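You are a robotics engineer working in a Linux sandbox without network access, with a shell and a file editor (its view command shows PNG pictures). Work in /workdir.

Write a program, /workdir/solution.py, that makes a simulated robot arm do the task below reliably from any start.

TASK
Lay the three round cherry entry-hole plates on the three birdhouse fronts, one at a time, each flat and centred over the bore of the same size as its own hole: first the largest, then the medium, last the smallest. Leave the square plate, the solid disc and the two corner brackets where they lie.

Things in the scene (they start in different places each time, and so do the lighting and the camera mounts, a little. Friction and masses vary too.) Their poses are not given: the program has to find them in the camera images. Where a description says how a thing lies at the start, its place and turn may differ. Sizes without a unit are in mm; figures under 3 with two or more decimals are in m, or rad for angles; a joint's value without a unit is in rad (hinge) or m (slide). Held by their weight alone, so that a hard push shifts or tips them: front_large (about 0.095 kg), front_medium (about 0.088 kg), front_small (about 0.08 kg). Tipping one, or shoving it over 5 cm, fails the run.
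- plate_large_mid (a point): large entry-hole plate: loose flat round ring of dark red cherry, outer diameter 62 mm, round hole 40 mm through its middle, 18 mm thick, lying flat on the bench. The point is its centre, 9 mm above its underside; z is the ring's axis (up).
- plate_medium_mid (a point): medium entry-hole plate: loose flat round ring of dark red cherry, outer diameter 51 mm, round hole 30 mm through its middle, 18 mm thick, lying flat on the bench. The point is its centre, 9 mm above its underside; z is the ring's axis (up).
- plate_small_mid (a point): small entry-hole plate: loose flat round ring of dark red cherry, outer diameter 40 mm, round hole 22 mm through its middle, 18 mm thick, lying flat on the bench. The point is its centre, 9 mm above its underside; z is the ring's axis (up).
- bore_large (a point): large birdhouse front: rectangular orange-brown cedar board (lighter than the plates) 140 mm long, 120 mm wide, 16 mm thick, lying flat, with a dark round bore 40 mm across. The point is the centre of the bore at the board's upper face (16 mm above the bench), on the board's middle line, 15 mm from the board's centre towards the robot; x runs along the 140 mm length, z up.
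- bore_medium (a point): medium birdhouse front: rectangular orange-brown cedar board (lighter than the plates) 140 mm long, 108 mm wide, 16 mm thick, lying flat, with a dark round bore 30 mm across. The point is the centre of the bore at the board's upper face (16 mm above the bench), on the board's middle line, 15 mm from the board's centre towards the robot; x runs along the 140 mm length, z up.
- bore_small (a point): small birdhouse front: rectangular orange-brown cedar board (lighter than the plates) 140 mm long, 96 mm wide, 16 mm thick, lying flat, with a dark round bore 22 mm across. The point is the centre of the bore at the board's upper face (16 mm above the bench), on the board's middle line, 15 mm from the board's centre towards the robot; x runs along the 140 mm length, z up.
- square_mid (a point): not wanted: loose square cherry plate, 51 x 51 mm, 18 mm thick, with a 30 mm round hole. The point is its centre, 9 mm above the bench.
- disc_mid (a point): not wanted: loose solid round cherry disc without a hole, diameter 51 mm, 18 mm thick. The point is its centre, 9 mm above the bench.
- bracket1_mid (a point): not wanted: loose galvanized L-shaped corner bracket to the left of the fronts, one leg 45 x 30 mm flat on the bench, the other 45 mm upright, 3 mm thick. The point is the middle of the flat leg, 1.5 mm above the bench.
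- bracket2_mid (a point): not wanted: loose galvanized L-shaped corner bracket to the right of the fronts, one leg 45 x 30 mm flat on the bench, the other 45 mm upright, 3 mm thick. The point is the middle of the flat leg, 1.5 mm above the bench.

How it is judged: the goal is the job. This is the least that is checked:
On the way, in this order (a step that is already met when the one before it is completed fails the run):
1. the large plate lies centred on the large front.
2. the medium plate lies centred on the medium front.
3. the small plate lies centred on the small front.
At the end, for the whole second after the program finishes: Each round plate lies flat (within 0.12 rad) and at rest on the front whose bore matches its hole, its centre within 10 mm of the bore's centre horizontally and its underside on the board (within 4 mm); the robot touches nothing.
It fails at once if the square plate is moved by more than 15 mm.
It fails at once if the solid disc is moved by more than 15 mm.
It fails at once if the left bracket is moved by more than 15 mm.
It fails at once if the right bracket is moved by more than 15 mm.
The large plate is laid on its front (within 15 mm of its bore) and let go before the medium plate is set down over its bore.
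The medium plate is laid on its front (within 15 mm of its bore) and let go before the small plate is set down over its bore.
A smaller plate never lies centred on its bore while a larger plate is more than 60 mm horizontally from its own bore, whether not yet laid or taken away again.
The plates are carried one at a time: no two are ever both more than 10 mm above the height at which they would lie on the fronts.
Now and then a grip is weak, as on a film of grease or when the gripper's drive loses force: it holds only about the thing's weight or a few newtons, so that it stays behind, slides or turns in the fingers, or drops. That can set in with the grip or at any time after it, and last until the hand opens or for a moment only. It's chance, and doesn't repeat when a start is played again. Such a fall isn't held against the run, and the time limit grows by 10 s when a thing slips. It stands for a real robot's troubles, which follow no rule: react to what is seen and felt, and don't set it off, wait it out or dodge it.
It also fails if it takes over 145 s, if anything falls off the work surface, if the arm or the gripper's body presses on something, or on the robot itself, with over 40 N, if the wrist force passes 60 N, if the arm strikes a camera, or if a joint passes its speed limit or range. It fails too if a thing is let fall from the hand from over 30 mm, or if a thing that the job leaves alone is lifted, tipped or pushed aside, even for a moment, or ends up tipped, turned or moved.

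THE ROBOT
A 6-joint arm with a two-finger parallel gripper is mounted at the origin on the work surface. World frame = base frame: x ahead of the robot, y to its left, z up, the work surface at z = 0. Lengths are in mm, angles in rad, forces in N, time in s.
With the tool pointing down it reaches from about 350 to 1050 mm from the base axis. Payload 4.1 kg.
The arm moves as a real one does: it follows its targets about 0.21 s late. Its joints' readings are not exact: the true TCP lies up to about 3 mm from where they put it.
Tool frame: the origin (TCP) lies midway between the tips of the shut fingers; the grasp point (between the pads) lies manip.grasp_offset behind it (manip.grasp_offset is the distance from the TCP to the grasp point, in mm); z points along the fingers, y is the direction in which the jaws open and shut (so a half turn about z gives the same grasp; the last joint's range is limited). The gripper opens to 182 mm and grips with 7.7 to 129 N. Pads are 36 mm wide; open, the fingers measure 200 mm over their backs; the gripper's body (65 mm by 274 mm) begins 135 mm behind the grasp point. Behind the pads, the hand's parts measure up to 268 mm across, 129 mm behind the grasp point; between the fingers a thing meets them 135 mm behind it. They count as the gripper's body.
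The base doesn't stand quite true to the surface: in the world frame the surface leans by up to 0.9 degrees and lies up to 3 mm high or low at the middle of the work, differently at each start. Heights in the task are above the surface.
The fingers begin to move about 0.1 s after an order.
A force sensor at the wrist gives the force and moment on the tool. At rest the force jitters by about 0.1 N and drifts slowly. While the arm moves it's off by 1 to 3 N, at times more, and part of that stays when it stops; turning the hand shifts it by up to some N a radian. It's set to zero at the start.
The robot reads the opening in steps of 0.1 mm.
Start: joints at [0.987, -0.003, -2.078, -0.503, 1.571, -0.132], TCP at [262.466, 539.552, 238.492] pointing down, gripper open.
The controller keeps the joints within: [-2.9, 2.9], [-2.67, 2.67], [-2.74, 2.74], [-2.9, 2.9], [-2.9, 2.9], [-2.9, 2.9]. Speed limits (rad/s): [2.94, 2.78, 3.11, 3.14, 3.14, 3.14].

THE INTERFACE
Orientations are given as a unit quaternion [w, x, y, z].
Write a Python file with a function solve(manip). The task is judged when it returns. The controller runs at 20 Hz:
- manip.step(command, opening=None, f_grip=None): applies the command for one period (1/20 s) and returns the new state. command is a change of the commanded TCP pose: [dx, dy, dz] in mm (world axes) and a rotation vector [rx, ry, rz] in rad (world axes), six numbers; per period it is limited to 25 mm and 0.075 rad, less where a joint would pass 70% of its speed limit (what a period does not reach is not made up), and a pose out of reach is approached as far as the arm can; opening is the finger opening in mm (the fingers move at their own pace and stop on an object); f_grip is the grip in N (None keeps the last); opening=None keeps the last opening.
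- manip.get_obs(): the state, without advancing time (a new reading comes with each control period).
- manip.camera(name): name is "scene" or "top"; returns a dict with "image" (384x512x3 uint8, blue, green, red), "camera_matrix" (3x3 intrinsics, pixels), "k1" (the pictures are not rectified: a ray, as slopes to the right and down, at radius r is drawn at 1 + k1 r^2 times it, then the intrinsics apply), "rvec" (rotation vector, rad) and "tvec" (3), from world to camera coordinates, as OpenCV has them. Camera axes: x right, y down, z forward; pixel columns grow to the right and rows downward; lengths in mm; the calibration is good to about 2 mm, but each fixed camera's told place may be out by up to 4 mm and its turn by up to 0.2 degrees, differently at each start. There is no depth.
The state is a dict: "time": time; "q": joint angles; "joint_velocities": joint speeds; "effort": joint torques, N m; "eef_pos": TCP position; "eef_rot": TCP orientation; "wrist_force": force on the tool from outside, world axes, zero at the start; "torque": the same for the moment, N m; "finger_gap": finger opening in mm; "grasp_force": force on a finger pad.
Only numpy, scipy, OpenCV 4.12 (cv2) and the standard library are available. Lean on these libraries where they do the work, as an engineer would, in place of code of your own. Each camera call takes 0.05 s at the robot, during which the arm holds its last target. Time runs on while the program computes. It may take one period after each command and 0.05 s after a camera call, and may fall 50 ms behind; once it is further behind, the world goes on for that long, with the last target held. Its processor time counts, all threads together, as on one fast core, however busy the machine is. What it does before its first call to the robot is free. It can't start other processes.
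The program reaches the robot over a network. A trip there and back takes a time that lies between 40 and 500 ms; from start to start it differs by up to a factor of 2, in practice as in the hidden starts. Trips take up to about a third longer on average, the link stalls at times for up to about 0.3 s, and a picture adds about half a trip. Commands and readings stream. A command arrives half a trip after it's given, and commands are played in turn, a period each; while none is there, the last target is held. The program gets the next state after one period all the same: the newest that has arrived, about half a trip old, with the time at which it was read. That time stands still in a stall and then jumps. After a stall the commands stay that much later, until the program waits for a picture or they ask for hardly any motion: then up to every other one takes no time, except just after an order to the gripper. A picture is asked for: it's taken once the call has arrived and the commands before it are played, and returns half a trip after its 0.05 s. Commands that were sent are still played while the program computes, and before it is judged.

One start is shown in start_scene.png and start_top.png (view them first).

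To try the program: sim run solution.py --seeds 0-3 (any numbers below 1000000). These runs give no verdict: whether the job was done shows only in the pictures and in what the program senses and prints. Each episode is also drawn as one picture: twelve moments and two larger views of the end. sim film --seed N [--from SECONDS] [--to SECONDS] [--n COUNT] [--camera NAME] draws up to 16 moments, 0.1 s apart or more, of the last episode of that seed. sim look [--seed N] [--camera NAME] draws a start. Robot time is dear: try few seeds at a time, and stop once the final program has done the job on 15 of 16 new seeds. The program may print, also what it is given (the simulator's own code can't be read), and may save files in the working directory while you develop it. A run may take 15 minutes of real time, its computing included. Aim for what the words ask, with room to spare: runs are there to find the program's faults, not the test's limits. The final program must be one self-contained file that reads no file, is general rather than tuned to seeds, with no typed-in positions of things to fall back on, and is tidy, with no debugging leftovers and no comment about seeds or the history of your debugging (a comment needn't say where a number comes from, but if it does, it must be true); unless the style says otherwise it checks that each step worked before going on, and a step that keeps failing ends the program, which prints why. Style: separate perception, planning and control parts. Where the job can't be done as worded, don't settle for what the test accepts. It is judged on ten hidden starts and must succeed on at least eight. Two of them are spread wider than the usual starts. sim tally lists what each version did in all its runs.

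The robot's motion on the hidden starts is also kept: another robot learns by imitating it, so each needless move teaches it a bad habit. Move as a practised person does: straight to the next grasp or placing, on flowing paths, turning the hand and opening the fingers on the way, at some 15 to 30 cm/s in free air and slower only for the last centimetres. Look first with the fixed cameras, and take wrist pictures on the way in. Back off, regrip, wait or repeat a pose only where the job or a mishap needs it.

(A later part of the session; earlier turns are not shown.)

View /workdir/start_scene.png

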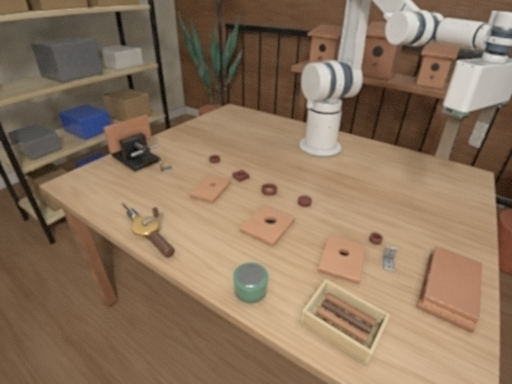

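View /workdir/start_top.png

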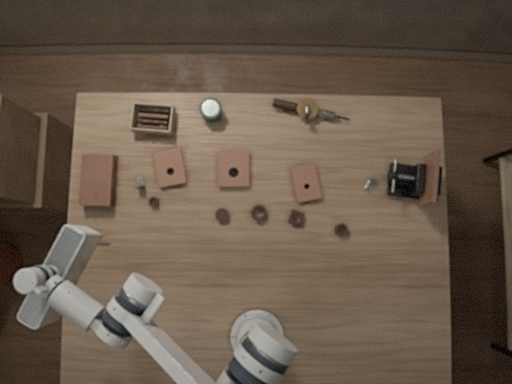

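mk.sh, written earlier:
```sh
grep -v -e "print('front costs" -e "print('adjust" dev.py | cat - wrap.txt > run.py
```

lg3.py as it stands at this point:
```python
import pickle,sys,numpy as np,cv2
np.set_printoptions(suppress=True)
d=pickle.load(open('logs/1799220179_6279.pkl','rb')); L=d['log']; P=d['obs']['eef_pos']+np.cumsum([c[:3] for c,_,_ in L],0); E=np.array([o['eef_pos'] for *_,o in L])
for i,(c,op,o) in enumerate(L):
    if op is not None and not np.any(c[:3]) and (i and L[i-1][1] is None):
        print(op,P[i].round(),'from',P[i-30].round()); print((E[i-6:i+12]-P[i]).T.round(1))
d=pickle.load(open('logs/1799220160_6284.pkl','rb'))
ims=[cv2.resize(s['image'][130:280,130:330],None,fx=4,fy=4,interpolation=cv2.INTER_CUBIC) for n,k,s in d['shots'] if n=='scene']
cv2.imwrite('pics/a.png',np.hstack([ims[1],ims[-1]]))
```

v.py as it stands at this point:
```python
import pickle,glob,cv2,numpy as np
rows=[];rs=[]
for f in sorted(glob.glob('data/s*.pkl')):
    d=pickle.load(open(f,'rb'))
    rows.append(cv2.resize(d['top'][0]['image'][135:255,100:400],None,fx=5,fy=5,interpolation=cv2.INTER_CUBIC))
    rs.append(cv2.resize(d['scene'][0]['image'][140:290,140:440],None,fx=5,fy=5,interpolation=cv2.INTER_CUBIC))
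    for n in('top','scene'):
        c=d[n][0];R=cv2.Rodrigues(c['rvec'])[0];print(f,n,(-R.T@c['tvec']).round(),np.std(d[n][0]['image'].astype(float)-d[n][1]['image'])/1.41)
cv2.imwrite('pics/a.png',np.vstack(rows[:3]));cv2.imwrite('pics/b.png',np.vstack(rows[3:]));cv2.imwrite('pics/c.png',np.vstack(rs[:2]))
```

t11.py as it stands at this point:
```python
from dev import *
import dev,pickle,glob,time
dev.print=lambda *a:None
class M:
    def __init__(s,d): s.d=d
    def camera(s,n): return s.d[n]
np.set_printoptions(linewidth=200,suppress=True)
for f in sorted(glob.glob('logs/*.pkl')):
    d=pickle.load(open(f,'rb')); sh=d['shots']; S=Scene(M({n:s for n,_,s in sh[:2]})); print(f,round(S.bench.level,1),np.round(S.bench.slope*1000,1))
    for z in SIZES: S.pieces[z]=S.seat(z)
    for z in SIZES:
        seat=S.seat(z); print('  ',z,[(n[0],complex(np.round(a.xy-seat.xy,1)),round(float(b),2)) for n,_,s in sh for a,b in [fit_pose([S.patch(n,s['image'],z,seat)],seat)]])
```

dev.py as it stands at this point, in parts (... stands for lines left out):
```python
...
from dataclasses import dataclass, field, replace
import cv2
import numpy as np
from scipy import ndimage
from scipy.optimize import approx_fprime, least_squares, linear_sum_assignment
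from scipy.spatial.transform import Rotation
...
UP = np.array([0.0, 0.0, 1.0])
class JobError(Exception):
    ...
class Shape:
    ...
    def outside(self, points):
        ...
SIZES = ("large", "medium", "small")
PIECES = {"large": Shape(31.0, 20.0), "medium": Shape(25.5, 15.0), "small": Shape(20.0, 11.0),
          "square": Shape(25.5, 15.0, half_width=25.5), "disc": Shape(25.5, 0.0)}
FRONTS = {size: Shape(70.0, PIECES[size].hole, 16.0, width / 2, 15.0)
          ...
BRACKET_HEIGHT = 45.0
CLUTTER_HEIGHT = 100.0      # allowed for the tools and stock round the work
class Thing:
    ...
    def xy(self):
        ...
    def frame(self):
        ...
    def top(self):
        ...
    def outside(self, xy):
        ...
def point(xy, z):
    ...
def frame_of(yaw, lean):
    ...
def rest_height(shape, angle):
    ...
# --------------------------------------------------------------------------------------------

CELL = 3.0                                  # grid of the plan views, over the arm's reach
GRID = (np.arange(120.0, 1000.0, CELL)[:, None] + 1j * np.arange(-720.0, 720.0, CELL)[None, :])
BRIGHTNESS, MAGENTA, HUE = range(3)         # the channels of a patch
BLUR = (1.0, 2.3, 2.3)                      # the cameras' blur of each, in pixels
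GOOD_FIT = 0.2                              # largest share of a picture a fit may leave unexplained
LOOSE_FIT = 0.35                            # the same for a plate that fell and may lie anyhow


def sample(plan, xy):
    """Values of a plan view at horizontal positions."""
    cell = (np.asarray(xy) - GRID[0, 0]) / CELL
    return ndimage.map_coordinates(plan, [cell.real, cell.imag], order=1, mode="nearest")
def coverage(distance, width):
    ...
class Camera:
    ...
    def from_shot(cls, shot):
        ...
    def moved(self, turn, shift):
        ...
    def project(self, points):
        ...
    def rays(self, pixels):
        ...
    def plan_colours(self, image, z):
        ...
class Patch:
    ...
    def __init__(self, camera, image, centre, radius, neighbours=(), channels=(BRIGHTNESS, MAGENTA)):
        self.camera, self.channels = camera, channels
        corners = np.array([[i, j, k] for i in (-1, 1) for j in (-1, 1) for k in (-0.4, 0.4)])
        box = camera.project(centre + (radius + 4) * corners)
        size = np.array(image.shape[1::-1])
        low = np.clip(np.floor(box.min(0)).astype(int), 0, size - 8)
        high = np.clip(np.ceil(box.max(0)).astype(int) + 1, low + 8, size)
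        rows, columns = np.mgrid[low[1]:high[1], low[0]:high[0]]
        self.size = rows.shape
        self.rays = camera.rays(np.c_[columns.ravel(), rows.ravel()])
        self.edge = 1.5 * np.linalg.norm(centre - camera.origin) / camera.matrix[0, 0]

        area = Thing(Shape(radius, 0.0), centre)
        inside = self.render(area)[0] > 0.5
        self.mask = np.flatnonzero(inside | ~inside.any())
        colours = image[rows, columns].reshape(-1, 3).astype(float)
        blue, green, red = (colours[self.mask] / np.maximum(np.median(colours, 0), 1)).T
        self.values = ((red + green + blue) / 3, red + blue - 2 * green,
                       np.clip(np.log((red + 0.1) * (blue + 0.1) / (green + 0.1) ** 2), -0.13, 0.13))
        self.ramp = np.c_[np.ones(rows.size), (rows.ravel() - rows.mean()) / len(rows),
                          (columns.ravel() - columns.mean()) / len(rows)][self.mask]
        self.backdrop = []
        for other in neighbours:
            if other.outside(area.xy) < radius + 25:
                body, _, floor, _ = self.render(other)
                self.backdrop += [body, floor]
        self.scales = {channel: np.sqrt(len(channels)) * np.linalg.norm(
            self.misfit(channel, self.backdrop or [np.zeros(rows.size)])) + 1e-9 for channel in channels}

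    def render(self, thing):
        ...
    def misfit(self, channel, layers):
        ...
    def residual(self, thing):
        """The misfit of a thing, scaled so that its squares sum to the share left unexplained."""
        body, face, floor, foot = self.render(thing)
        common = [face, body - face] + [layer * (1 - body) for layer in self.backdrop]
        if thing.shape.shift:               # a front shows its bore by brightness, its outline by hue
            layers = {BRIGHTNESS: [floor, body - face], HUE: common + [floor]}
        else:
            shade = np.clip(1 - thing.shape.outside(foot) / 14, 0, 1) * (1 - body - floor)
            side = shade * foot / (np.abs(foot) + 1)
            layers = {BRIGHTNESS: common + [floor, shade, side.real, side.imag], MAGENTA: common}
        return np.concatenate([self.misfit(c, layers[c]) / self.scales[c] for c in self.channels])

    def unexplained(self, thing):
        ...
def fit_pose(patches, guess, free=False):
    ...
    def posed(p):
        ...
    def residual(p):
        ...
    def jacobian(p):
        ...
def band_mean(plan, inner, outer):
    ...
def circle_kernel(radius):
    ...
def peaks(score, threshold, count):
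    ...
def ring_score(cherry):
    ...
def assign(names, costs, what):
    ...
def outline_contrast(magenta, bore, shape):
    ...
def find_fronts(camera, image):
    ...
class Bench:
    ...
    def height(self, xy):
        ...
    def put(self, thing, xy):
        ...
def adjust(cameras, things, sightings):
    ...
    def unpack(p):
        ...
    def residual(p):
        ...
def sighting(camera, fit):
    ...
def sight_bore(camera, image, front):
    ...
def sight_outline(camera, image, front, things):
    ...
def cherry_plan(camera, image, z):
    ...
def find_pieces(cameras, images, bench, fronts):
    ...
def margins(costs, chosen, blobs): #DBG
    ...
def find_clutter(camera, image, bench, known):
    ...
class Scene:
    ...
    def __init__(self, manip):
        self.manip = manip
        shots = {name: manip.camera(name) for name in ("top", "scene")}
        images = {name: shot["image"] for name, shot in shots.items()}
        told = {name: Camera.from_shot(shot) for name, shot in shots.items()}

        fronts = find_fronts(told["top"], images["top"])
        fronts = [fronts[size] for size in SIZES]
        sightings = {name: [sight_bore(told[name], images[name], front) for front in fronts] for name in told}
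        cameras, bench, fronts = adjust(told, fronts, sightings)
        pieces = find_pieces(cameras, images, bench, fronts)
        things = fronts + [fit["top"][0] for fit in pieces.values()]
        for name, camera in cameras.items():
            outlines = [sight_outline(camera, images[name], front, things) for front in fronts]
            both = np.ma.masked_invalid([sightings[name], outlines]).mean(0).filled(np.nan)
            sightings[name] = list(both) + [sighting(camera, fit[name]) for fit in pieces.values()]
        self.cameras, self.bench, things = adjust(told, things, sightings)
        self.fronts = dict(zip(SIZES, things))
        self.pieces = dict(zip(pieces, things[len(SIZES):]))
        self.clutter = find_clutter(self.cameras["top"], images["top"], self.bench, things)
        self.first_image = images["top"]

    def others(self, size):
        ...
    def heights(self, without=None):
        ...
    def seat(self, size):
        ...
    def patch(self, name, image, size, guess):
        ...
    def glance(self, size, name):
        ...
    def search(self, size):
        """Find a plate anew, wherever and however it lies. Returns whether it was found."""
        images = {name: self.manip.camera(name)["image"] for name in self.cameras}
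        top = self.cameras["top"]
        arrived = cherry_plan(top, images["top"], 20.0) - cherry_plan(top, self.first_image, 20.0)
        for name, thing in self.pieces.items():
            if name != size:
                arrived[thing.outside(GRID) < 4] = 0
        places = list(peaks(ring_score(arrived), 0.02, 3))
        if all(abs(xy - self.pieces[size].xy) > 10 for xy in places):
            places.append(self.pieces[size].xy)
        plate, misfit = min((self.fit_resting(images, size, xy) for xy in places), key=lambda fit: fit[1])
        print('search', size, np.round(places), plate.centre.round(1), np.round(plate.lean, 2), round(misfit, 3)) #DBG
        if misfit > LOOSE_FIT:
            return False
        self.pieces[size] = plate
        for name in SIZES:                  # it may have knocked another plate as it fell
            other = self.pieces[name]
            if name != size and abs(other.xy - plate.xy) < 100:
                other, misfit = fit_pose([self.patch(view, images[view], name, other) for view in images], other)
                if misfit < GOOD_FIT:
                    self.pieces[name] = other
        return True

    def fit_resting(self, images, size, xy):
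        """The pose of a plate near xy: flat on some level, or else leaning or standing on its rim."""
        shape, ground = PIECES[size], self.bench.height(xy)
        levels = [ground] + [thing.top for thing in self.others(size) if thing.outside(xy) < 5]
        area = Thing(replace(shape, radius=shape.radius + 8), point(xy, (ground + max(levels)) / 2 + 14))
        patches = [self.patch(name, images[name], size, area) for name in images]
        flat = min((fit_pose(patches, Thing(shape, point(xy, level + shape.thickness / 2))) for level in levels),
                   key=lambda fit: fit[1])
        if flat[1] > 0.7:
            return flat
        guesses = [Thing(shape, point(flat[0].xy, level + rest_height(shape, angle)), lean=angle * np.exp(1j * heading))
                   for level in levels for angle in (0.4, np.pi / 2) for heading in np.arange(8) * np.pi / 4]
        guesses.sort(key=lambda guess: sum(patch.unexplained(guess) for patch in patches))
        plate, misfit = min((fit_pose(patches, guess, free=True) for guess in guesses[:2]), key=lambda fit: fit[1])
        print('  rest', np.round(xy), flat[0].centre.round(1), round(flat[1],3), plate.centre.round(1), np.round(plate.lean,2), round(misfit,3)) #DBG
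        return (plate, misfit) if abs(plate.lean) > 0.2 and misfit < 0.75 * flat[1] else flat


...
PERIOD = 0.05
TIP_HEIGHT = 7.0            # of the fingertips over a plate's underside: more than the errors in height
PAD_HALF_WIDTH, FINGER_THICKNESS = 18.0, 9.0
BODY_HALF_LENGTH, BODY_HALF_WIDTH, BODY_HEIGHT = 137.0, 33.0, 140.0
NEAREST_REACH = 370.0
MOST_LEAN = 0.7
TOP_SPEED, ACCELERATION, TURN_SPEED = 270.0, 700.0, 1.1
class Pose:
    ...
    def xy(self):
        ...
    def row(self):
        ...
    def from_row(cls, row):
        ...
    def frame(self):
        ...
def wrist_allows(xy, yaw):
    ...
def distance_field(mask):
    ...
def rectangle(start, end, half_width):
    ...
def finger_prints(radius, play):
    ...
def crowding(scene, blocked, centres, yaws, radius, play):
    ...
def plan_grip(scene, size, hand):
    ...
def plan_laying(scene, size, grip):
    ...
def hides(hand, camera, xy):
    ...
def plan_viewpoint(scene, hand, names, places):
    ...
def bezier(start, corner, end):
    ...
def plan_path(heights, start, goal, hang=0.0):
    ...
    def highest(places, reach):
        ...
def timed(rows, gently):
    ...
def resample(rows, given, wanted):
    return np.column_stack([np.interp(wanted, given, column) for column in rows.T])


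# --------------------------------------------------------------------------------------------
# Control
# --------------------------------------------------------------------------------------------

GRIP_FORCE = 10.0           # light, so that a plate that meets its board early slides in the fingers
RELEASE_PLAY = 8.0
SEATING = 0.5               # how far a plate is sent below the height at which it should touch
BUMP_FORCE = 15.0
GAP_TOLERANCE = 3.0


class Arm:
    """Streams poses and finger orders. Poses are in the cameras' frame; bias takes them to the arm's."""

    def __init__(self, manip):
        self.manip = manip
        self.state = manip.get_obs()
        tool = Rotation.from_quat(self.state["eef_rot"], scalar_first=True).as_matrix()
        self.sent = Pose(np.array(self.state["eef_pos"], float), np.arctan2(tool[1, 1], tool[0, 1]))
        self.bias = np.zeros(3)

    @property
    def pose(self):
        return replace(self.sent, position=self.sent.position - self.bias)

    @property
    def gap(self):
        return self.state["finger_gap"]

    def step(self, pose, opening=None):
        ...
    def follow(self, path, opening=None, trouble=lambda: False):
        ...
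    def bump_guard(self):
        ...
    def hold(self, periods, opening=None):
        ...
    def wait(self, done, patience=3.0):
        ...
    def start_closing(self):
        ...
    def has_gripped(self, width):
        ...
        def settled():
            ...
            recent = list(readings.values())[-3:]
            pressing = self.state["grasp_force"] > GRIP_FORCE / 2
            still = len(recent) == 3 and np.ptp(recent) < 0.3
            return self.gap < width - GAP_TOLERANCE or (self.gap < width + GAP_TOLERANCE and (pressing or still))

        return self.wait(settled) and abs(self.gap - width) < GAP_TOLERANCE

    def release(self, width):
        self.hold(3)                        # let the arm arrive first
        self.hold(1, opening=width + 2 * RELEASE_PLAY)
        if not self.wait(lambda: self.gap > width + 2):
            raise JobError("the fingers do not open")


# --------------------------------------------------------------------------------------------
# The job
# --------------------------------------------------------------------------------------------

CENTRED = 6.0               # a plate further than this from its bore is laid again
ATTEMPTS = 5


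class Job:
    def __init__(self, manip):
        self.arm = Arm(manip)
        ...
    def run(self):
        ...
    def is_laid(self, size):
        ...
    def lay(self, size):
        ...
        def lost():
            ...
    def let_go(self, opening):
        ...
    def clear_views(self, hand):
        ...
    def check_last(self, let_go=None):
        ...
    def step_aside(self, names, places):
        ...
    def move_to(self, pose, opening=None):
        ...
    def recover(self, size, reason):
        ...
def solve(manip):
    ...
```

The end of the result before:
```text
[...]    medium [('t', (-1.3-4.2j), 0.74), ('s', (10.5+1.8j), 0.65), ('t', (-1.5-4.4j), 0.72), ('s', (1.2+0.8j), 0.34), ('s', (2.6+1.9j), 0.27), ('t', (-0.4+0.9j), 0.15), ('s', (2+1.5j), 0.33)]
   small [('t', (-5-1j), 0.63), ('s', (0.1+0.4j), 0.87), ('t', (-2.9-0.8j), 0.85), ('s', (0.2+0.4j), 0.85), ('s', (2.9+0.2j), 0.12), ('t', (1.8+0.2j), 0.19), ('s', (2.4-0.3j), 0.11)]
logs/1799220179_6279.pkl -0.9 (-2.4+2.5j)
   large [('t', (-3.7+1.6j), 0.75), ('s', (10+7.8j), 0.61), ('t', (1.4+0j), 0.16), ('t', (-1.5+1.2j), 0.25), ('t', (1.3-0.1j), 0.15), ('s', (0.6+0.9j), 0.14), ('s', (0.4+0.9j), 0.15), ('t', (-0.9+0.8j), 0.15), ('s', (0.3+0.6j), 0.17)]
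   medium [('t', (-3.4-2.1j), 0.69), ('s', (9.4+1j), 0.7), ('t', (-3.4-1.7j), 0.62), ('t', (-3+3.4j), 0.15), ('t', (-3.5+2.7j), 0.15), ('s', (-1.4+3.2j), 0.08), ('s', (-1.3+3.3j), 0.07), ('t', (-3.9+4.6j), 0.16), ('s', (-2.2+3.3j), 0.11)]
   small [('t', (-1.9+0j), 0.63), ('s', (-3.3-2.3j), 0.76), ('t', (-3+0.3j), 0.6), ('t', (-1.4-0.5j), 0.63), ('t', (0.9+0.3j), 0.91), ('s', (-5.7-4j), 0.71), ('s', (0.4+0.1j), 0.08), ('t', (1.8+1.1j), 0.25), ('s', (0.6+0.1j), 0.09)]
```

```bash
cd /workdir; cat > t12.py <<'E'
from dev import *
import dev,pickle,glob,time
dev.print=lambda *a:None
class M:
    def __init__(s,d): s.d=d
    def camera(s,n): return s.d[n]
rows=[]
for f,z,k in (('logs/1799220160_6284.pkl','large',2),('logs/1799220161_6285.pkl','medium',3),('logs/1799220161_6285.pkl','large',3),('logs/1799220179_6279.pkl','large',3),('logs/1799220179_6279.pkl','large',2),('logs/1799220179_6279.pkl','small',7)):
    d=pickle.load(open(f,'rb')); sh=d['shots']; S=Scene(M({n:s for n,_,s in sh[:2]}))
    for y in SIZES: S.pieces[y]=S.seat(y)
    n,_,s=sh[k]; p=S.patch(n,s['image'],z,S.seat(z)); a,m=fit_pose([p],S.seat(z)); r=p.residual(a).reshape(2,-1); print(2*(r**2).sum(1))
    A=np.zeros((4,np.prod(p.size))); A[0,p.mask]=(p.values[0]-.7)*200;A[1,p.mask]=r[0]*p.scales[0]*400;A[2,p.mask]=p.values[1]*800;A[3,p.mask]=r[1]*p.scales[1]*1600
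    rows.append(cv2.resize(np.clip(128+np.hstack(A.reshape(4,*p.size)),0,255).astype(np.uint8),(1000,220),interpolation=0))
cv2.imwrite('pics/a.png',np.vstack(rows))
E
OMP_NUM_THREADS=1 python3 t12.py
```

View /workdir/pics/a.png

```text
[0.10841183 0.80545877]
[0.08283437 0.59978842]
[0.10540971 0.3017477 ]
[0.29026864 0.20309616]
[0.19868565 0.11437114]
[0.13371154 0.36545788]
```

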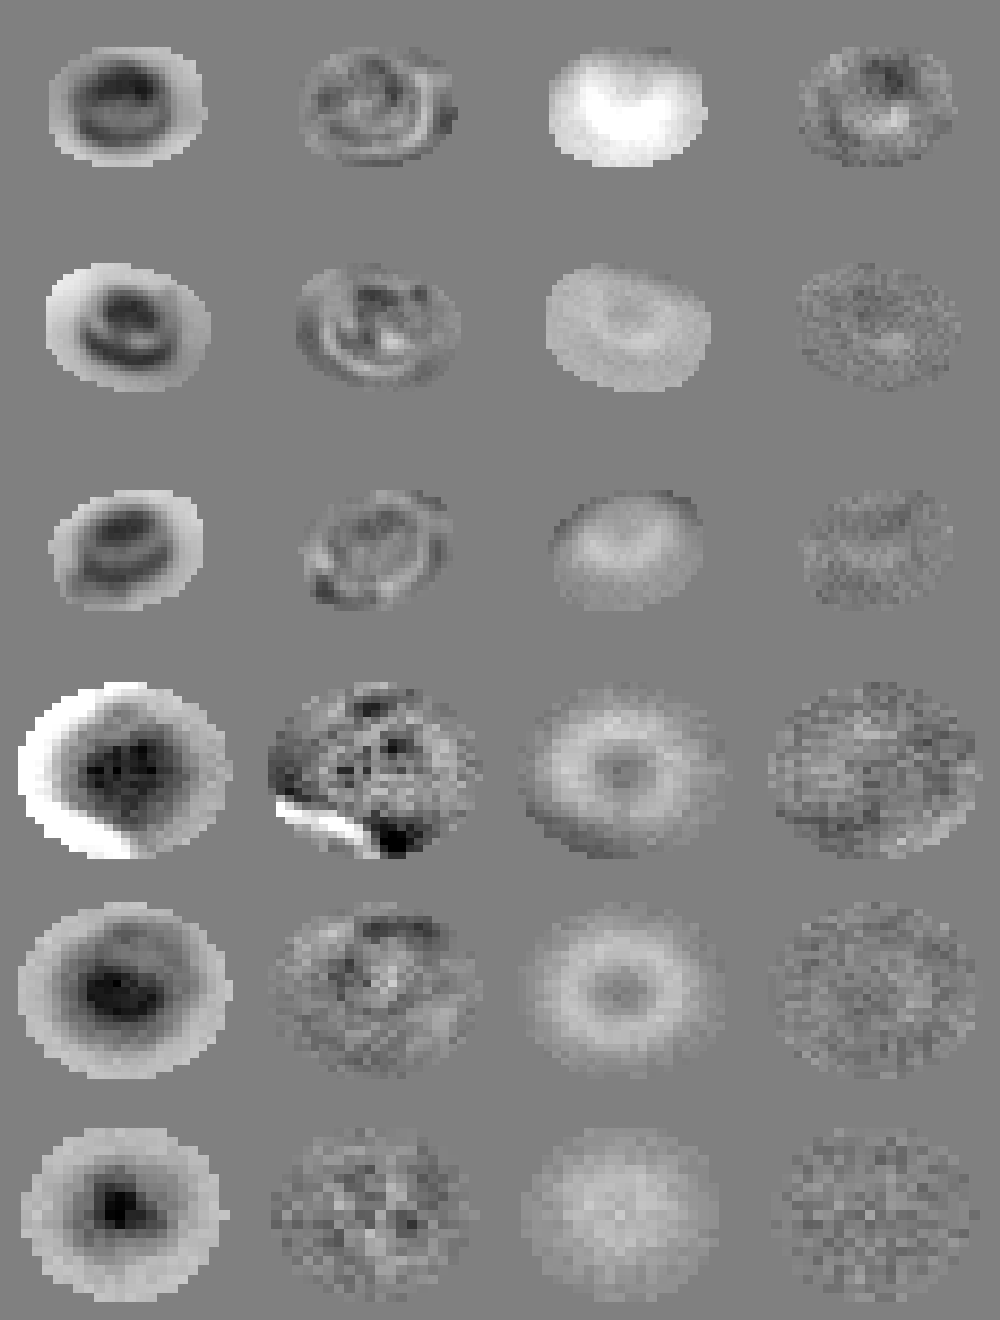

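```bash
cd /workdir; sed "s/round(float(b),2)) for n,_,s in sh for a,b in \[fit_pose(\[S.patch(n,s\['image'\],z,seat)\],seat)\]/round(float(b),2)) for n,_,s in sh for a,b in [fit_pose([Patch(S.cameras[n],s['image'],seat.centre,seat.shape.radius+14,S.others(z),channels=(0,))],seat)]/" t11.py > t13.py; OMP_NUM_THREADS=1 python3 t13.py
```

```text
logs/1799220059_5401.pkl 1.5 (2.7+8.9j)
   large [('t', (-3.2+3.4j), 0.65), ('s', (9+12.4j), 0.38), ('t', (-0.7-1.4j), 0.19), ('s', (0.1+0.4j), 0.08), ('s', (-0.3+0.5j), 0.06), ('t', (-1-1.1j), 0.19), ('s', (0.2+0.5j), 0.08)]
   medium [('t', (-2.6-1.9j), 0.37), ('s', (7.9+2.7j), 0.55), ('t', (-3.2-1.6j), 0.52), ('s', (-0.2-0.6j), 0.07), ('s', (-0.4-0.4j), 0.07), ('t', (-0.7+2.6j), 0.13), ('s', (-0.8-0.4j), 0.06)]
   small [('t', (-3.4+1.3j), 0.27), ('s', (-0.4-0.5j), 0.87), ('t', (-3.4+1j), 0.38), ('s', (0.2+0.2j), 0.55), ('s', (0.8-0.1j), 0.05), ('t', (1.1+1.7j), 0.19), ('s', (0.7+0.1j), 0.05)]
logs/1799220160_6283.pkl -0.8 (2.5-0.8j)
   large [('t', (-2.7+2j), 0.64), ('s', (14.9+12.8j), 0.2), ('t', (1.1+1.1j), 0.23), ('t', (0.1+0.7j), 0.25), ('s', (1.6+0.4j), 0.06), ('t', (1.1+2j), 0.23), ('s', (1.5+0.5j), 0.07)]
   medium [('t', (-1.7-2.7j), 0.38), ('s', (12.3+2.3j), 0.2), ('t', (-1.6-2.8j), 0.41), ('t', (1.3+0.5j), 0.08), ('s', (-0.9-0.6j), 0.06), ('t', (1.3+0.3j), 0.08), ('s', (-1-0.7j), 0.06)]
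   small [('t', (-3.7+1.9j), 0.42), ('s', (-0.5-0.3j), 0.71), ('t', (-3.7+2.9j), 0.42), ('t', (-1.7+8.8j), 0.53), ('s', (4.6-1.1j), 0.07), ('t', (4-0.4j), 0.13), ('s', (4-1.8j), 0.06)]
logs/1799220160_6284.pkl -0.3 (0.7+8.9j)
   large [('t', (-2.4+2.2j), 0.53), ('s', (11.5+13.6j), 0.34), ('s', (2.8-0.4j), 0.08), ('t', (1.8-1.9j), 0.29), ('s', (3.4-0.3j), 0.07), ('t', (0.9-4.5j), 0.32), ('s', (3.7-2.1j), 0.32), ('t', (-0.2-4.8j), 0.26), ('s', (3.5-0.3j), 0.09)]
   medium [('t', (-1.7-3j), 0.47), ('s', (10.8+1.5j), 0.3), ('s', (10.6+2j), 0.29), ('t', (-1.8-3.1j), 0.44), ('s', (12.9+1.9j), 0.28), ('t', (-1+0j), 0.12), ('s', (-1.8-0.1j), 0.09), ('t', (-1+0.2j), 0.13), ('s', (-2.4-0.3j), 0.09)]
   small [('t', (-2.4+0.4j), 0.37), ('s', (-0.5-0.4j), 1.01), ('s', (-0.7-0.3j), 1.04), ('t', (-2.4-0.1j), 0.32), ('s', (-0.5-0.4j), 1.0), ('t', (-2.4+0.1j), 0.31), ('s', (2-0j), 0.08), ('t', (1.4+1j), 0.12), ('s', (0.7-0.5j), 0.07)]
logs/1799220161_6285.pkl 0.4 (-4.1+4j)
   large [('t', (-3.1+3.5j), 0.72), ('s', (7+10.1j), 0.2), ('t', (-1.3-1j), 0.12), ('s', (-1.9-4.8j), 0.1), ('s', (-1.6-4.8j), 0.1), ('t', (-1.3-1j), 0.13), ('s', (-1.9-4.8j), 0.1)]
   medium [('t', (-1.3-4.2j), 0.5), ('s', (8.2+1.1j), 0.34), ('t', (-1.4-4.3j), 0.47), ('s', (-1+1.1j), 0.06), ('s', (0.4+1.4j), 0.05), ('t', 1.5j, 0.07), ('s', (-0.5+1.3j), 0.04)]
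   small [('t', (-5.1-1.1j), 0.25), ('s', (0.3+0.4j), 0.72), ('t', (-2.9-0.9j), 0.7), ('s', (0.2+0.5j), 0.7), ('s', (2.3-0.1j), 0.06), ('t', (1.8-0.2j), 0.12), ('s', (1.7-0.5j), 0.04)]
logs/1799220179_6279.pkl -0.9 (-2.4+2.5j)
   large [('t', (-3.7+1.6j), 0.5), ('s', (10.1+8.3j), 0.34), ('t', (2.3-2j), 0.21), ('t', (-0.9+2j), 0.29), ('t', (2.4-1.9j), 0.21), ('s', (0.5+0.1j), 0.09), ('s', (0.6+0.2j), 0.1), ('t', (0.2-1.1j), 0.13), ('s', (1+0.8j), 0.08)]
   medium [('t', (-3.5-2.1j), 0.43), ('s', (9.6+1.2j), 0.39), ('t', (-3.4-1.7j), 0.31), ('t', (-3.3+3.6j), 0.15), ('t', (-2.9+3.8j), 0.16), ('s', (-0.9+3.2j), 0.07), ('s', (-0.9+3.2j), 0.07), ('t', (-3.5+5.1j), 0.11), ('s', (-2.4+3.6j), 0.07)]
   small [('t', (-2.2-0j), 0.26), ('s', (-3.4-2.6j), 0.53), ('t', (-3.1+0.3j), 0.19), ('t', (-1.5-0.4j), 0.26), ('t', (0.7+0.3j), 0.87), ('s', (-5.5-3.7j), 0.45), ('s', (0.7-0.9j), 0.07), ('t', (2.4+0.8j), 0.14), ('s', (-0-0.7j), 0.05)]
```

```bash
cd /workdir; python3 - <<'E'
s=open('dev.py').read()
def rep(a,b):
    global s
    assert s.count(a)==1,(a,s.count(a)); s=s.replace(a,b)
rep("LOOSE_FIT = 0.35                            # the same for a plate that fell and may lie anyhow","LOOSE_FIT = 0.5                             # the same for a plate on cedar, which is nearer its colour")
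rep('''        self.first_image = images["top"]
''','''        self.background = np.maximum(cherry_plan(self.cameras["top"], images["top"], 20.0), 0)
        for size in SIZES:
            self.background[self.pieces[size].outside(GRID) < 14] = 0
''')
rep('''        top = self.cameras["top"]
        arrived = cherry_plan(top, images["top"], 20.0) - cherry_plan(top, self.first_image, 20.0)
''','''        arrived = cherry_plan(self.cameras["top"], images["top"], 20.0) - self.background
''')
rep("GAP_TOLERANCE = 3.0","GAP_TOLERANCE = 4.0")
rep('''    @property
    def gap(self):''','''    @property
    def measured(self):
        """Where the joints' readings last put the TCP."""
        return complex(*(self.state["eef_pos"] - self.bias)[:2])

    @property
    def gap(self):''')
a=s.index("CENTRED = 6.0")
s=s[:a]+'''CENTRED = 6.5               # a plate further than this from its bore is laid again
ATTEMPTS = 6


class Mishap(Exception):
    """A step went wrong, and a plate has to be looked for near these places."""

    def __init__(self, size, reason, places):
        super().__init__(f"Looking for the {size} plate: {reason}.")
        self.size, self.places = size, places


@dataclass(frozen=True)
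class Release:
    """A plate that was let go but has not been seen since."""
    size: str
    xy: complex                 # where the arm's readings put the hand
    jaws: complex               # the direction along which the jaws had centred the plate


class Job:
    def __init__(self, manip):
        self.arm = Arm(manip)
        self.home = self.arm.pose
        self.scene = Scene(manip)
        self.attempts = dict.fromkeys(SIZES, 0)
        self.unchecked = None

    def run(self):
        while True:
            waiting = [size for size in SIZES if not self.is_centred(size, self.scene.pieces[size])]
            if not waiting and not self.unchecked:
                return
            try:
                if waiting:
                    self.pick(waiting[0])
                    self.place(waiting[0])
                else:
                    self.step_aside_and_check()
            except Mishap as mishap:
                print(mishap)
                self.recover(mishap)

    def is_centred(self, size, plate):
        return not plate.lean and np.linalg.norm(plate.centre - self.scene.seat(size).centre) < CENTRED

    def pick(self, size):
        """Take hold of a plate. The last one laid is checked while the fingers close."""
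        arm, scene = self.arm, self.scene
        self.attempts[size] += 1
        if self.attempts[size] > ATTEMPTS:
            raise JobError(f"the {size} plate is still not laid after {ATTEMPTS} attempts")
        grip, opening = plan_grip(scene, size, arm.pose)
        if self.unchecked and not self.clear_views(grip):
            self.step_aside_and_check()
        if not arm.follow(plan_path(scene.heights(), arm.pose, grip), opening, arm.bump_guard()):
            raise Mishap(size, "the fingers met something on the way down", [grip.xy])
        arm.start_closing()
        try:
            if self.unchecked:
                self.check_last()
            if not arm.has_gripped(2 * PIECES[size].radius):
                raise Mishap(size, "the fingers did not close on its rim", [grip.xy])
        except Mishap:
            arm.open_to(opening)
            raise

    def place(self, size):
        """Carry the plate in the hand to its bore, set it down and let go."""
        arm, scene = self.arm, self.scene
        width = 2 * PIECES[size].radius
        laying = plan_laying(scene, size, replace(arm.pose, position=point(arm.measured, arm.pose.position[2])))
        path = plan_path(scene.heights(without=size), arm.pose, laying, laying.position[2] - scene.fronts[size].top)
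        bumped, held_at = arm.bump_guard(), [arm.measured]

        def lost():
            if arm.gap > width - GAP_TOLERANCE:
                held_at.append(arm.measured)
            return arm.gap < 0.6 * width

        arm.follow(path, trouble=lambda: lost() or bumped())
        arm.hold(3)                         # let the arm arrive
        if lost():
            raise Mishap(size, "it slipped from the fingers", [held_at[-1], (held_at[-1] + arm.measured) / 2])
        if np.linalg.norm(arm.pose.position - laying.position) > 15:
            raise JobError(f"the {size} plate met something on its way")
        arm.open_to(width + 2 * RELEASE_PLAY)
        scene.pieces[size] = scene.seat(size)
        self.unchecked = Release(size, arm.measured, np.exp(1j * laying.yaw))

    def clear_views(self, hand):
        """The cameras that see the last plate laid, with the hand at this pose."""
        return [name for name, camera in self.scene.cameras.items() if not hides(hand, camera, self.unchecked.xy)]

    def check_last(self):
        size = self.unchecked.size
        for name in self.clear_views(self.arm.pose):
            plate = self.scene.glance(size, name)
            if plate and self.is_centred(size, plate):
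                self.scene.pieces[size] = plate
                self.learn_bias(0.5)
                return
        raise Mishap(size, "it is not seen centred on its bore", [self.unchecked.xy])

    def learn_bias(self, gain):
        """Along the jaws a plate is laid just where the hand is, which shows how arm and cameras differ."""
        release, self.unchecked = self.unchecked, None
        plate = self.scene.pieces[release.size]
        miss = plate.xy - release.xy
        if abs(miss) < 15 and not plate.lean:
            self.arm.bias -= point(gain * (miss / release.jaws).real * release.jaws, 0.0)

    def step_aside_and_check(self):
        self.step_aside(["scene"], [self.unchecked.xy])
        self.check_last()

    def step_aside(self, names, places):
        self.move_to(plan_viewpoint(self.scene, self.arm.pose, names, places) or self.home)

    def move_to(self, pose):
        if np.linalg.norm(pose.position - self.arm.pose.position) > 1:
            self.arm.follow(plan_path(self.scene.heights(), self.arm.pose, pose))
            self.arm.hold(4)

    def recover(self, mishap):
        """Get out of the cameras' way and find the plate again."""
        self.step_aside(list(self.scene.cameras), mishap.places)
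        if not self.scene.search(mishap.size):
            self.move_to(self.home)
            if not self.scene.search(mishap.size):
                raise JobError(f"the {mishap.size} plate cannot be found")
        if self.unchecked and self.unchecked.size == mishap.size:
            self.learn_bias(0.7)


def solve(manip):
    try:
        Job(manip).run()
        print("All three plates lie centred on their fronts.")
    except JobError as error:
        print(f"Stopped: {error}.")
'''
a=s.index("    def release(self, width):"); b=s.index("\n\n# -----",a)
s=s[:a]+'''    def open_to(self, opening):
        self.hold(1, opening)
        self.hold(2)
        if not self.wait(lambda: self.gap > opening - 1.5 * RELEASE_PLAY):
            raise JobError("the fingers do not open")
'''+s[b:]
open('dev.py','w').write(s)
E
cat > inj.txt <<'E'

_pl, _pg = plan_laying, plan_grip
_seen=set(); _seen2=set()
def plan_grip(scene,size,hand):
    g,o=_pg(scene,size,hand)
    if MODE[size]=='edge' and size not in _seen2:
        _seen2.add(size); pl=scene.pieces[size]; lean=0.7*1j*np.exp(1j*g.yaw)
        return Pose(pl.centre+[0,0,8.5],g.yaw,lean),o
    return g,o
def plan_laying(scene,size,grip):
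    if size in _seen: return _pl(scene,size,grip)
    _seen.add(size); f=scene.fronts[size]; m=MODE[size]
    if m=='edge':
        pl=scene.pieces[size]; held=(pl.centre-grip.position)@grip.frame
        lean=grip.lean/0.7*(0.7-np.pi/2); F=frame_of(grip.yaw,lean)
        return Pose(point(pl.xy,pl.centre[2]-9+pl.shape.radius+3)-F@held,grip.yaw,lean)
    p=_pl(scene,size,grip)
    if m=='off': return replace(p,position=p.position+[6,-7,0])
    if m=='lean': return replace(p,position=p.position+point(-(55+0.35*PIECES[size].radius)*np.exp(1j*f.yaw),1.0))
    return p
E
sh mk.sh; (cat run.py inj.txt; echo "MODE=dict(large='lean',medium='off',small='lean')") > inj.py; sim run inj.py --seeds 4-5 | tee out.txt; sim tally | tail -2
```

```text
seed 4: ran (63.98 s, 1.38 s of it while the program computed)
  peaks (forces smoothed over 0.04 s; joint_speed as a share of its limit): {'wrist_N': 17.56, 'joint_speed': 0.53}
  printed:
    margins {'large': ((534+195j), 2.6, 0.13), 'medium': ((426+0j), 1.3, 0.094), 'small': ((444+399j), 1.4, 0.079), 'square': ((489-183j), 1.3, 0.099), 'disc': ((468-354j), 1.4, 0.066)}
    grip large [532.8 193.7  10.2] [ 4.000e-02  6.502e+01  1.300e+01 -4.500e-01  0.000e+00]
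    grip medium [428.6   1.8   9.8] [ 4.0e-02  1.0e+02  1.3e+01 -4.5e-01  0.0e+00]
    glance large top (-2.8+3.1j) 0.889
    glance large scene (4.2+6.7j) 0.725
    Looking for the large plate: it is not seen centred on its bore.
      rest (555-318j) [ 556.2 -321.6    8. ] 0.164 [ 557.1 -317.    21.3] (-0.31+0.12j) 0.097
    search large [555.-318.j 634.-319.j] [ 557.1 -317.    21.3] (-0.31+0.12j) 0.097
    grip large [ 557.1 -317.    21.3] [ 0.69 27.2  13.   -1.94  0.  ]
    grip medium [428.6   1.8   9.8] [ 4.00e-02  1.00e+02  1.30e+01 -1.94e+00  0.00e+00]
    glance large top (-2.5-0.8j) 0.102
    grip small [445.7 400.1  11.4] [ 4.00e-02  6.93e+01  1.30e+01 -1.94e+00  0.00e+00]
    glance medium top (4.6-5.8j) 0.207
    glance medium scene (5.8-4.7j) 0.445
    Looking for the medium plate: it is not seen centred on its bore.
      rest (600+336j) [594.  332.8  26.5] 0.253 [592.5 331.7  24.3] (0.12+0.07j) 0.228
      rest (588+337j) [594.1 332.7  26.5] 0.28 [592.8 332.   25.2] (0.14+0.11j) 0.251
    search medium [600.+336.j 588.+337.j] [594.  332.8  26.5] 0j 0.253
    grip medium [594.  332.8  26.5] [ 4.000e-02  6.276e+01  1.300e+01 -1.940e+00  0.000e+00]
    grip small [445.7 400.1  11.4] [ 4.00e-02  6.93e+01  1.30e+01 -1.94e+00  0.00e+00]
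    glance medium top (-0.1-1.6j) 0.328
    glance small scene (0.2+0.1j) 0.888
    Looking for the small plate: it is not seen centred on its bore.
      rest (582+48j) [581.5  47.6   9.4] 0.136 [580.6  47.2  13.3] (-0.47+0.01j) 0.104
    search small [582.+48.j 657.+41.j] [581.5  47.6   9.4] 0j 0.136
    grip small [581.5  47.6   9.4] [ 2.54  8.85 13.   -1.67 -8.  ]
    glance small scene (1.3+1.7j) 0.135
    DONE 57.8 {'large': 2, 'medium': 3, 'small': 3} [ 0.1 -0.4  0. ]
    final large [((-2.3-0.6j), 0.11), ((-2.2-3.3j), 0.21), ((-1.5-1.8j), 0.16)]
    final medium [((0.1+0j), 0.16), ((2.5+1j), 0.31), ((1.4+0.7j), 0.24)]
    final small [((1+1.7j), 0.21), ((0.7+1.5j), 0.12), ((0.9+1.7j), 0.17)]
    /workdir/logs/1799220551_10214.pkl
seed 5: ran (64.03 s, 1.32 s of it while the program computed)
  peaks (forces smoothed over 0.04 s; joint_speed as a share of its limit): {'wrist_N': 10.13, 'joint_speed': 0.61}
  printed:
    margins {'large': ((351-372j), 2.61, 0.096), 'medium': ((429+444j), 2.78, 0.065), 'small': ((447-156j), 1.46, 0.076), 'square': ((411+171j), 2.61, 0.065), 'disc': ((396+51j), 1.46, 0.05)}
    grip large [ 349.3 -372.9    6.6] [ 4.0e-02  1.0e+02  1.3e+01 -4.5e-01  0.0e+00]
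    grip medium [433.7 444.9  11.9] [ 4.000e-02  7.762e+01  1.300e+01 -4.500e-01  0.000e+00]
    glance large top (-3.7+2.8j) 0.808
    glance large scene (6+8.7j) 0.758
    Looking for the large plate: it is not seen centred on its bore.
      rest (573-213j) [ 574.3 -217.3    7.3] 0.184 [ 574.8 -215.    16.8] (-0.43-0.05j) 0.112
    search large [573.-213.j 656.-200.j] [ 574.8 -215.    16.8] (-0.43-0.05j) 0.112
    grip large [ 574.8 -215.    16.8] [ 1.77 12.86 13.   -1.5   4.  ]
    grip medium [433.7 444.9  11.9] [ 4.000e-02  9.158e+01  1.300e+01 -1.500e+00  0.000e+00]
    glance large top (-2.4-0.4j) 0.149
    grip small [ 449.3 -158.1    7.8] [ 4.0e-02  1.0e+02  1.3e+01 -1.5e+00  0.0e+00]
    glance medium top (8.7-7.5j) 0.269
    glance medium scene (7.8-8j) 0.114
    Looking for the medium plate: it is not seen centred on its bore.
      rest (540+21j) [536.5  24.9  25. ] 0.126 [537.4  24.1  24.5] (-0.11+0.08j) 0.11
      rest (678-552j) [ 681.  -553.     4.9] 0.644 [ 681.8 -550.8   15.2] (-0.25+0.26j) 0.662
      rest (528+32j) [536.3  24.7  25. ] 0.173 [537.9  24.1  25. ] (-0.11+0.09j) 0.148
    search medium [540. +21.j 678.-552.j 528. +32.j] [536.5  24.9  25. ] 0j 0.126
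    grip medium [536.5  24.9  25. ] [ 4.0e-02  1.0e+02  1.3e+01 -1.5e+00  0.0e+00]
    grip small [ 449.3 -158.1    7.8] [ 4.0e-02  1.0e+02  1.3e+01 -1.5e+00  0.0e+00]
    glance medium top (1.4+0.9j) 0.221
    glance small scene (6.7+2.4j) 0.554
    Looking for the small plate: it is not seen centred on its bore.
      rest (573+234j) [571.7 234.8  10.3] 0.135 [569.6 234.5  13.6] (-0.45+0.13j) 0.121
    search small [573.+234.j 650.+228.j] [571.7 234.8  10.3] 0j 0.135
    grip small [571.7 234.8  10.3] [ 1.68 11.54 13.   -1.67 -8.  ]
    glance small scene (-4.3-0.2j) 0.07
    DONE 58.8 {'large': 2, 'medium': 3, 'small': 3} [ 0.1 -0.4  0. ]
    final large [((-3.3-0.2j), 0.15), ((-1.1+0.5j), 0.2), ((-1.8-0.3j), 0.18)]
    final medium [((1.7+0.9j), 0.17), ((-0.2-1j), 0.12), ((0.8-0.1j), 0.15)]
    final small [((-1.5+1.8j), 0.18), ((-3.5-0.2j), 0.07), ((-2.3+0.8j), 0.13)]
    /workdir/logs/1799220552_10213.pkl
seed 4 drawn, picture: /workdir/pics/film_14_4.png
seed 5 drawn, picture: /workdir/pics/film_14_5.png
2 run
version 6, inj.py: 2 runs, on seeds 4-5; peak wrist force 18 N, highest fall 2 mm, largest shift of a thing to be left alone 0 mm
The program as it stands hasn't run.
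```

```bash
cd /workdir; python3 - <<'E'
import pickle,cv2,numpy as np
from dev import *
rows=[]
for f,xy in (('logs/1799220551_10214.pkl',[556-320j,581+47j]),('logs/1799220552_10213.pkl',[574-215j,571+234j])):
    d=pickle.load(open(f,'rb')); sh=d['shots']; print([(n,k) for n,k,_ in sh])
    for p,ks in zip(xy,((4,5),(-5,-4))):
        r=[]
        for k in ks:
            s=sh[k][2]; u=Camera.from_shot(s).project(point(p,15))[0]
            r.append(cv2.resize(cv2.getRectSubPix(s['image'],(50,50),tuple(u)),None,fx=8,fy=8,interpolation=cv2.INTER_CUBIC))
        rows.append(np.hstack(r))
cv2.imwrite('pics/a.png',np.vstack([np.hstack(rows[:2]),np.hstack(rows[2:])]))
E
```

View /workdir/pics/a.png

```text
[('top', 0), ('scene', 0), ('top', 201), ('scene', 201), ('top', 235), ('scene', 235), ('top', 405), ('top', 509), ('scene', 509), ('top', 543), ('scene', 543), ('top', 674), ('scene', 760), ('top', 784), ('scene', 784), ('scene', 898), ('top', 959), ('scene', 959)]
[('top', 0), ('scene', 0), ('top', 236), ('scene', 236), ('top', 268), ('scene', 268), ('top', 472), ('top', 581), ('scene', 581), ('top', 613), ('scene', 613), ('top', 743), ('scene', 830), ('top', 854), ('scene', 854), ('scene', 965), ('top', 1016), ('scene', 1016)]
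```

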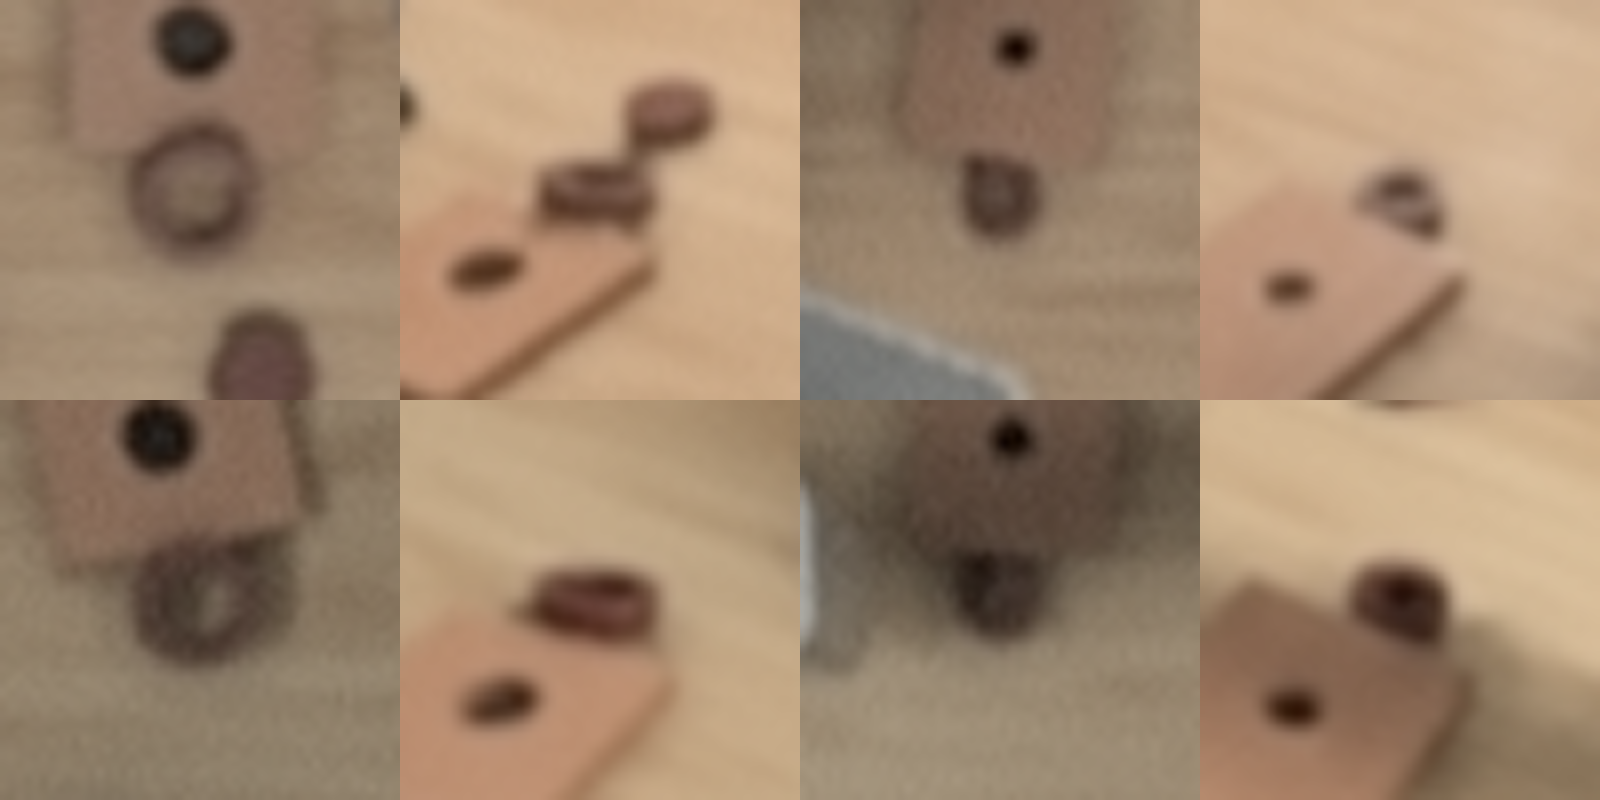

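```bash
cd /workdir; python3 - <<'E'
s=open('dev.py').read()
def rep(a,b):
    global s
    assert s.count(a)==1,(a,s.count(a)); s=s.replace(a,b)
rep("        self.backdrop = []\n","        self.backdrop, self.screens = [], []\n")
rep('''                body, _, floor, _ = self.render(other)
                self.backdrop += [body, floor]
''','''                body, face, floor, _ = self.render(other)
                self.backdrop += [body, floor]
                self.screens.append((other.top, face))
''')
rep('''        body, face, floor, foot = self.render(thing)
''','''        body, face, floor, foot = self.render(thing)
        for top, screen in self.screens:    # a neighbour's upper face hides what is no higher
            if not thing.lean and thing.top < top + 5:
                body, face, floor = (layer * (1 - screen) for layer in (body, face, floor))
''')
rep('''        print('  rest',''','''        lowest = ground + rest_height(shape, abs(plate.lean))
        plate = replace(plate, centre=point(plate.xy, max(plate.centre[2], lowest)))
        misfit = np.mean([patch.unexplained(plate) for patch in patches])
        print('  rest',''')
rep('''        plate, misfit = min((fit_pose(patches, guess, free=True) for guess in guesses[:2]), key=lambda fit: fit[1])''','''        plate, _ = min((fit_pose(patches, guess, free=True) for guess in guesses[:2]), key=lambda fit: fit[1])''')
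rep("misfit < 0.75 * flat[1]","misfit < 0.8 * flat[1]")
open('dev.py','w').write(s)
E
cat > t14.py <<'E'
from dev import *
import dev,pickle,glob,time
class M:
    def __init__(s,d): s.d=d
    def camera(s,n): return s.d[n]
for f,cases in (('logs/1799220551_10214.pkl',[('large',4,0),('medium',9,1),('small',13,2)]),('logs/1799220552_10213.pkl',[('large',4,0),('medium',9,1),('small',13,2)]),('logs/1799220179_6279.pkl',[('small',4,2)]),('logs/1799220160_6284.pkl',[('large',3,0)])):
    d=pickle.load(open(f,'rb')); sh=d['shots']; dev.print=lambda *a:None; S=Scene(M({n:s for n,_,s in sh[:2]})); dev.print=print
    for z,k,nl in cases:
        for y in SIZES[:nl]: S.pieces[y]=S.seat(y)
        S.manip=M({n:s for n,_,s in sh[k:k+2]}); S.search(z)
E
OMP_NUM_THREADS=1 python3 t14.py;  sh mk.sh; (cat run.py inj.txt; echo "MODE=dict(large='edge',medium='lean',small='edge')") > inj.py; sim run inj.py --seeds 6 | tee out.txt; sim tally | tail -2
```

```text
  rest (555-318j) [ 556.5 -322.     8. ] 0.149 [ 557.  -317.1   20.8] (-0.32+0.11j) 0.096
search large [555.-318.j 533.+194.j] [ 557.  -317.1   20.8] (-0.32+0.11j) 0.096
  rest (600+336j) [594.  332.8  26.5] 0.253 [592.5 331.7  24.3] (0.12+0.07j) 0.227
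search medium [600.+336.j 429.  +2.j] [594.  332.8  26.5] 0j 0.253
  rest (582+48j) [582.6  47.3   9.4] 0.067 [581.1  47.3  17.4] (-0.46+0.01j) 0.114
search small [582. +48.j 446.+400.j] [582.6  47.3   9.4] 0j 0.067
  rest (573-213j) [ 576.5 -217.2    7.3] 0.137 [ 574.7 -215.    19.5] (-0.43-0.04j) 0.13
search large [573.-213.j 349.-373.j] [ 576.5 -217.2    7.3] 0j 0.137
  rest (540+21j) [536.5  24.9  25. ] 0.126 [537.4  24.1  24.5] (-0.11+0.08j) 0.11
  rest (678-552j) [ 681.  -553.     4.9] 0.644 [ 681.8 -550.8   15.2] (-0.25+0.26j) 0.662
search medium [540. +21.j 678.-552.j 434.+445.j] [536.5  24.9  25. ] 0j 0.126
  rest (573+234j) [571.3 234.6  10.3] 0.116 [569.6 234.5  18.2] (-0.44+0.11j) 0.13
search small [573.+234.j 449.-158.j] [571.3 234.6  10.3] 0j 0.116
  rest (414+54j) [413.8  52.5   8.4] 0.116 [415.4  52.7  13.3] (-0.24+0.11j) 0.109
search small [414.+54.j] [413.8  52.5   8.4] 0j 0.116
  rest (561-120j) [ 558.6 -117.    23.7] 0.174 [ 559.3 -117.9   22.9] (-0.14+0.12j) 0.15
search large [561.-120.j 505.+114.j] [ 558.6 -117.    23.7] 0j 0.174
seed 6: ran (56.89 s, 1.75 s of it while the program computed)
  peaks (forces smoothed over 0.04 s; joint_speed as a share of its limit): {'wrist_N': 7.37, 'joint_speed': 0.55}
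  printed:
    margins {'large': ((522-324j), 2.44, 0.138), 'medium': ((432-126j), 2.05, 0.072), 'small': ((465-24j), 1.92, 0.087), 'square': ((522+168j), 2.1, 0.081), 'disc': ((363+402j), 1.92, 0.046)}
    grip large [ 522.5 -324.3    7.8] [ 4.000e-02  5.507e+01  1.300e+01 -4.500e-01  0.000e+00]
    Looking for the large plate: it slipped from the fingers.
      rest (495-360j) [ 496.2 -361.6    7.7] 0.115 [ 496.8 -359.9   11.9] (-0.07-0.1j) 0.102
    search large [495.-360.j 522.-324.j] [ 496.2 -361.6    7.7] 0j 0.115
    grip large [ 496.2 -361.6    7.7] [ 4.000e-02  5.784e+01  1.300e+01 -4.500e-01  0.000e+00]
    grip medium [ 435.4 -124.9    8.5] [ 4.000e-02  4.996e+01  1.300e+01 -4.500e-01  0.000e+00]
    glance large top (1.8-0.5j) 0.161
    grip small [468.4 -23.7   8.7] [ 4.000e-02  9.913e+01  1.300e+01 -4.500e-01  0.000e+00]
    glance medium top (-0.6-3.3j) 0.796
    glance medium scene (6.9+0.7j) 0.744
    Looking for the medium plate: it is not seen centred on its bore.
      rest (456+354j) [456.1 354.6   9.8] 0.118 [457.  354.4  18.5] (-0.37-0.01j) 0.075
    search medium [456.+354.j 999.-207.j 529.+349.j] [457.  354.4  18.5] (-0.37-0.01j) 0.075
    grip medium [457.  354.4  18.5] [ 0.92 13.7  13.   -1.59  0.  ]
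    grip small [468.4 -23.7   8.7] [ 4.000e-02  9.748e+01  1.300e+01 -1.590e+00  0.000e+00]
    glance medium top (0.5+0.2j) 0.213
    glance small scene (-3.2-1.9j) 0.721
    Looking for the small plate: it is not seen centred on its bore.
      rest (468-24j) [468.1 -25.1   8.7] 0.085 [468.4 -24.9  11. ] (-0.11+0.04j) 0.084
      rest (590-189j) [ 589.1 -188.6    8. ] 0.568 [ 589.1 -188.8   15.4] (0.09+0.18j) 0.595
    search small [468. -24.j 590.-189.j] [468.1 -25.1   8.7] 0j 0.085
    grip small [468.1 -25.1   8.7] [ 4.000e-02  9.634e+01  1.300e+01 -1.590e+00  0.000e+00]
    glance small scene (2.1-1.6j) 0.12
    DONE 50.6 {'large': 2, 'medium': 2, 'small': 3} [-0.4  2.   0. ]
    final large [((1.4+0.3j), 0.2), ((1.5+0.4j), 0.11), ((1.5+0.4j), 0.16)]
    final medium [((0.3+0.1j), 0.21), ((1+1.1j), 0.28), ((1+0.9j), 0.25)]
    final small [((4-0.1j), 0.32), ((1.6-1.7j), 0.1), ((2.9-0.6j), 0.22)]
    /workdir/logs/1799220903_12875.pkl
seed 6 drawn, picture: /workdir/pics/film_15_6.png
1 run
version 7, inj.py: 1 runs, on seeds 6; peak wrist force 7 N, highest fall 4 mm, largest shift of a thing to be left alone 0 mm
The program as it stands hasn't run.
```

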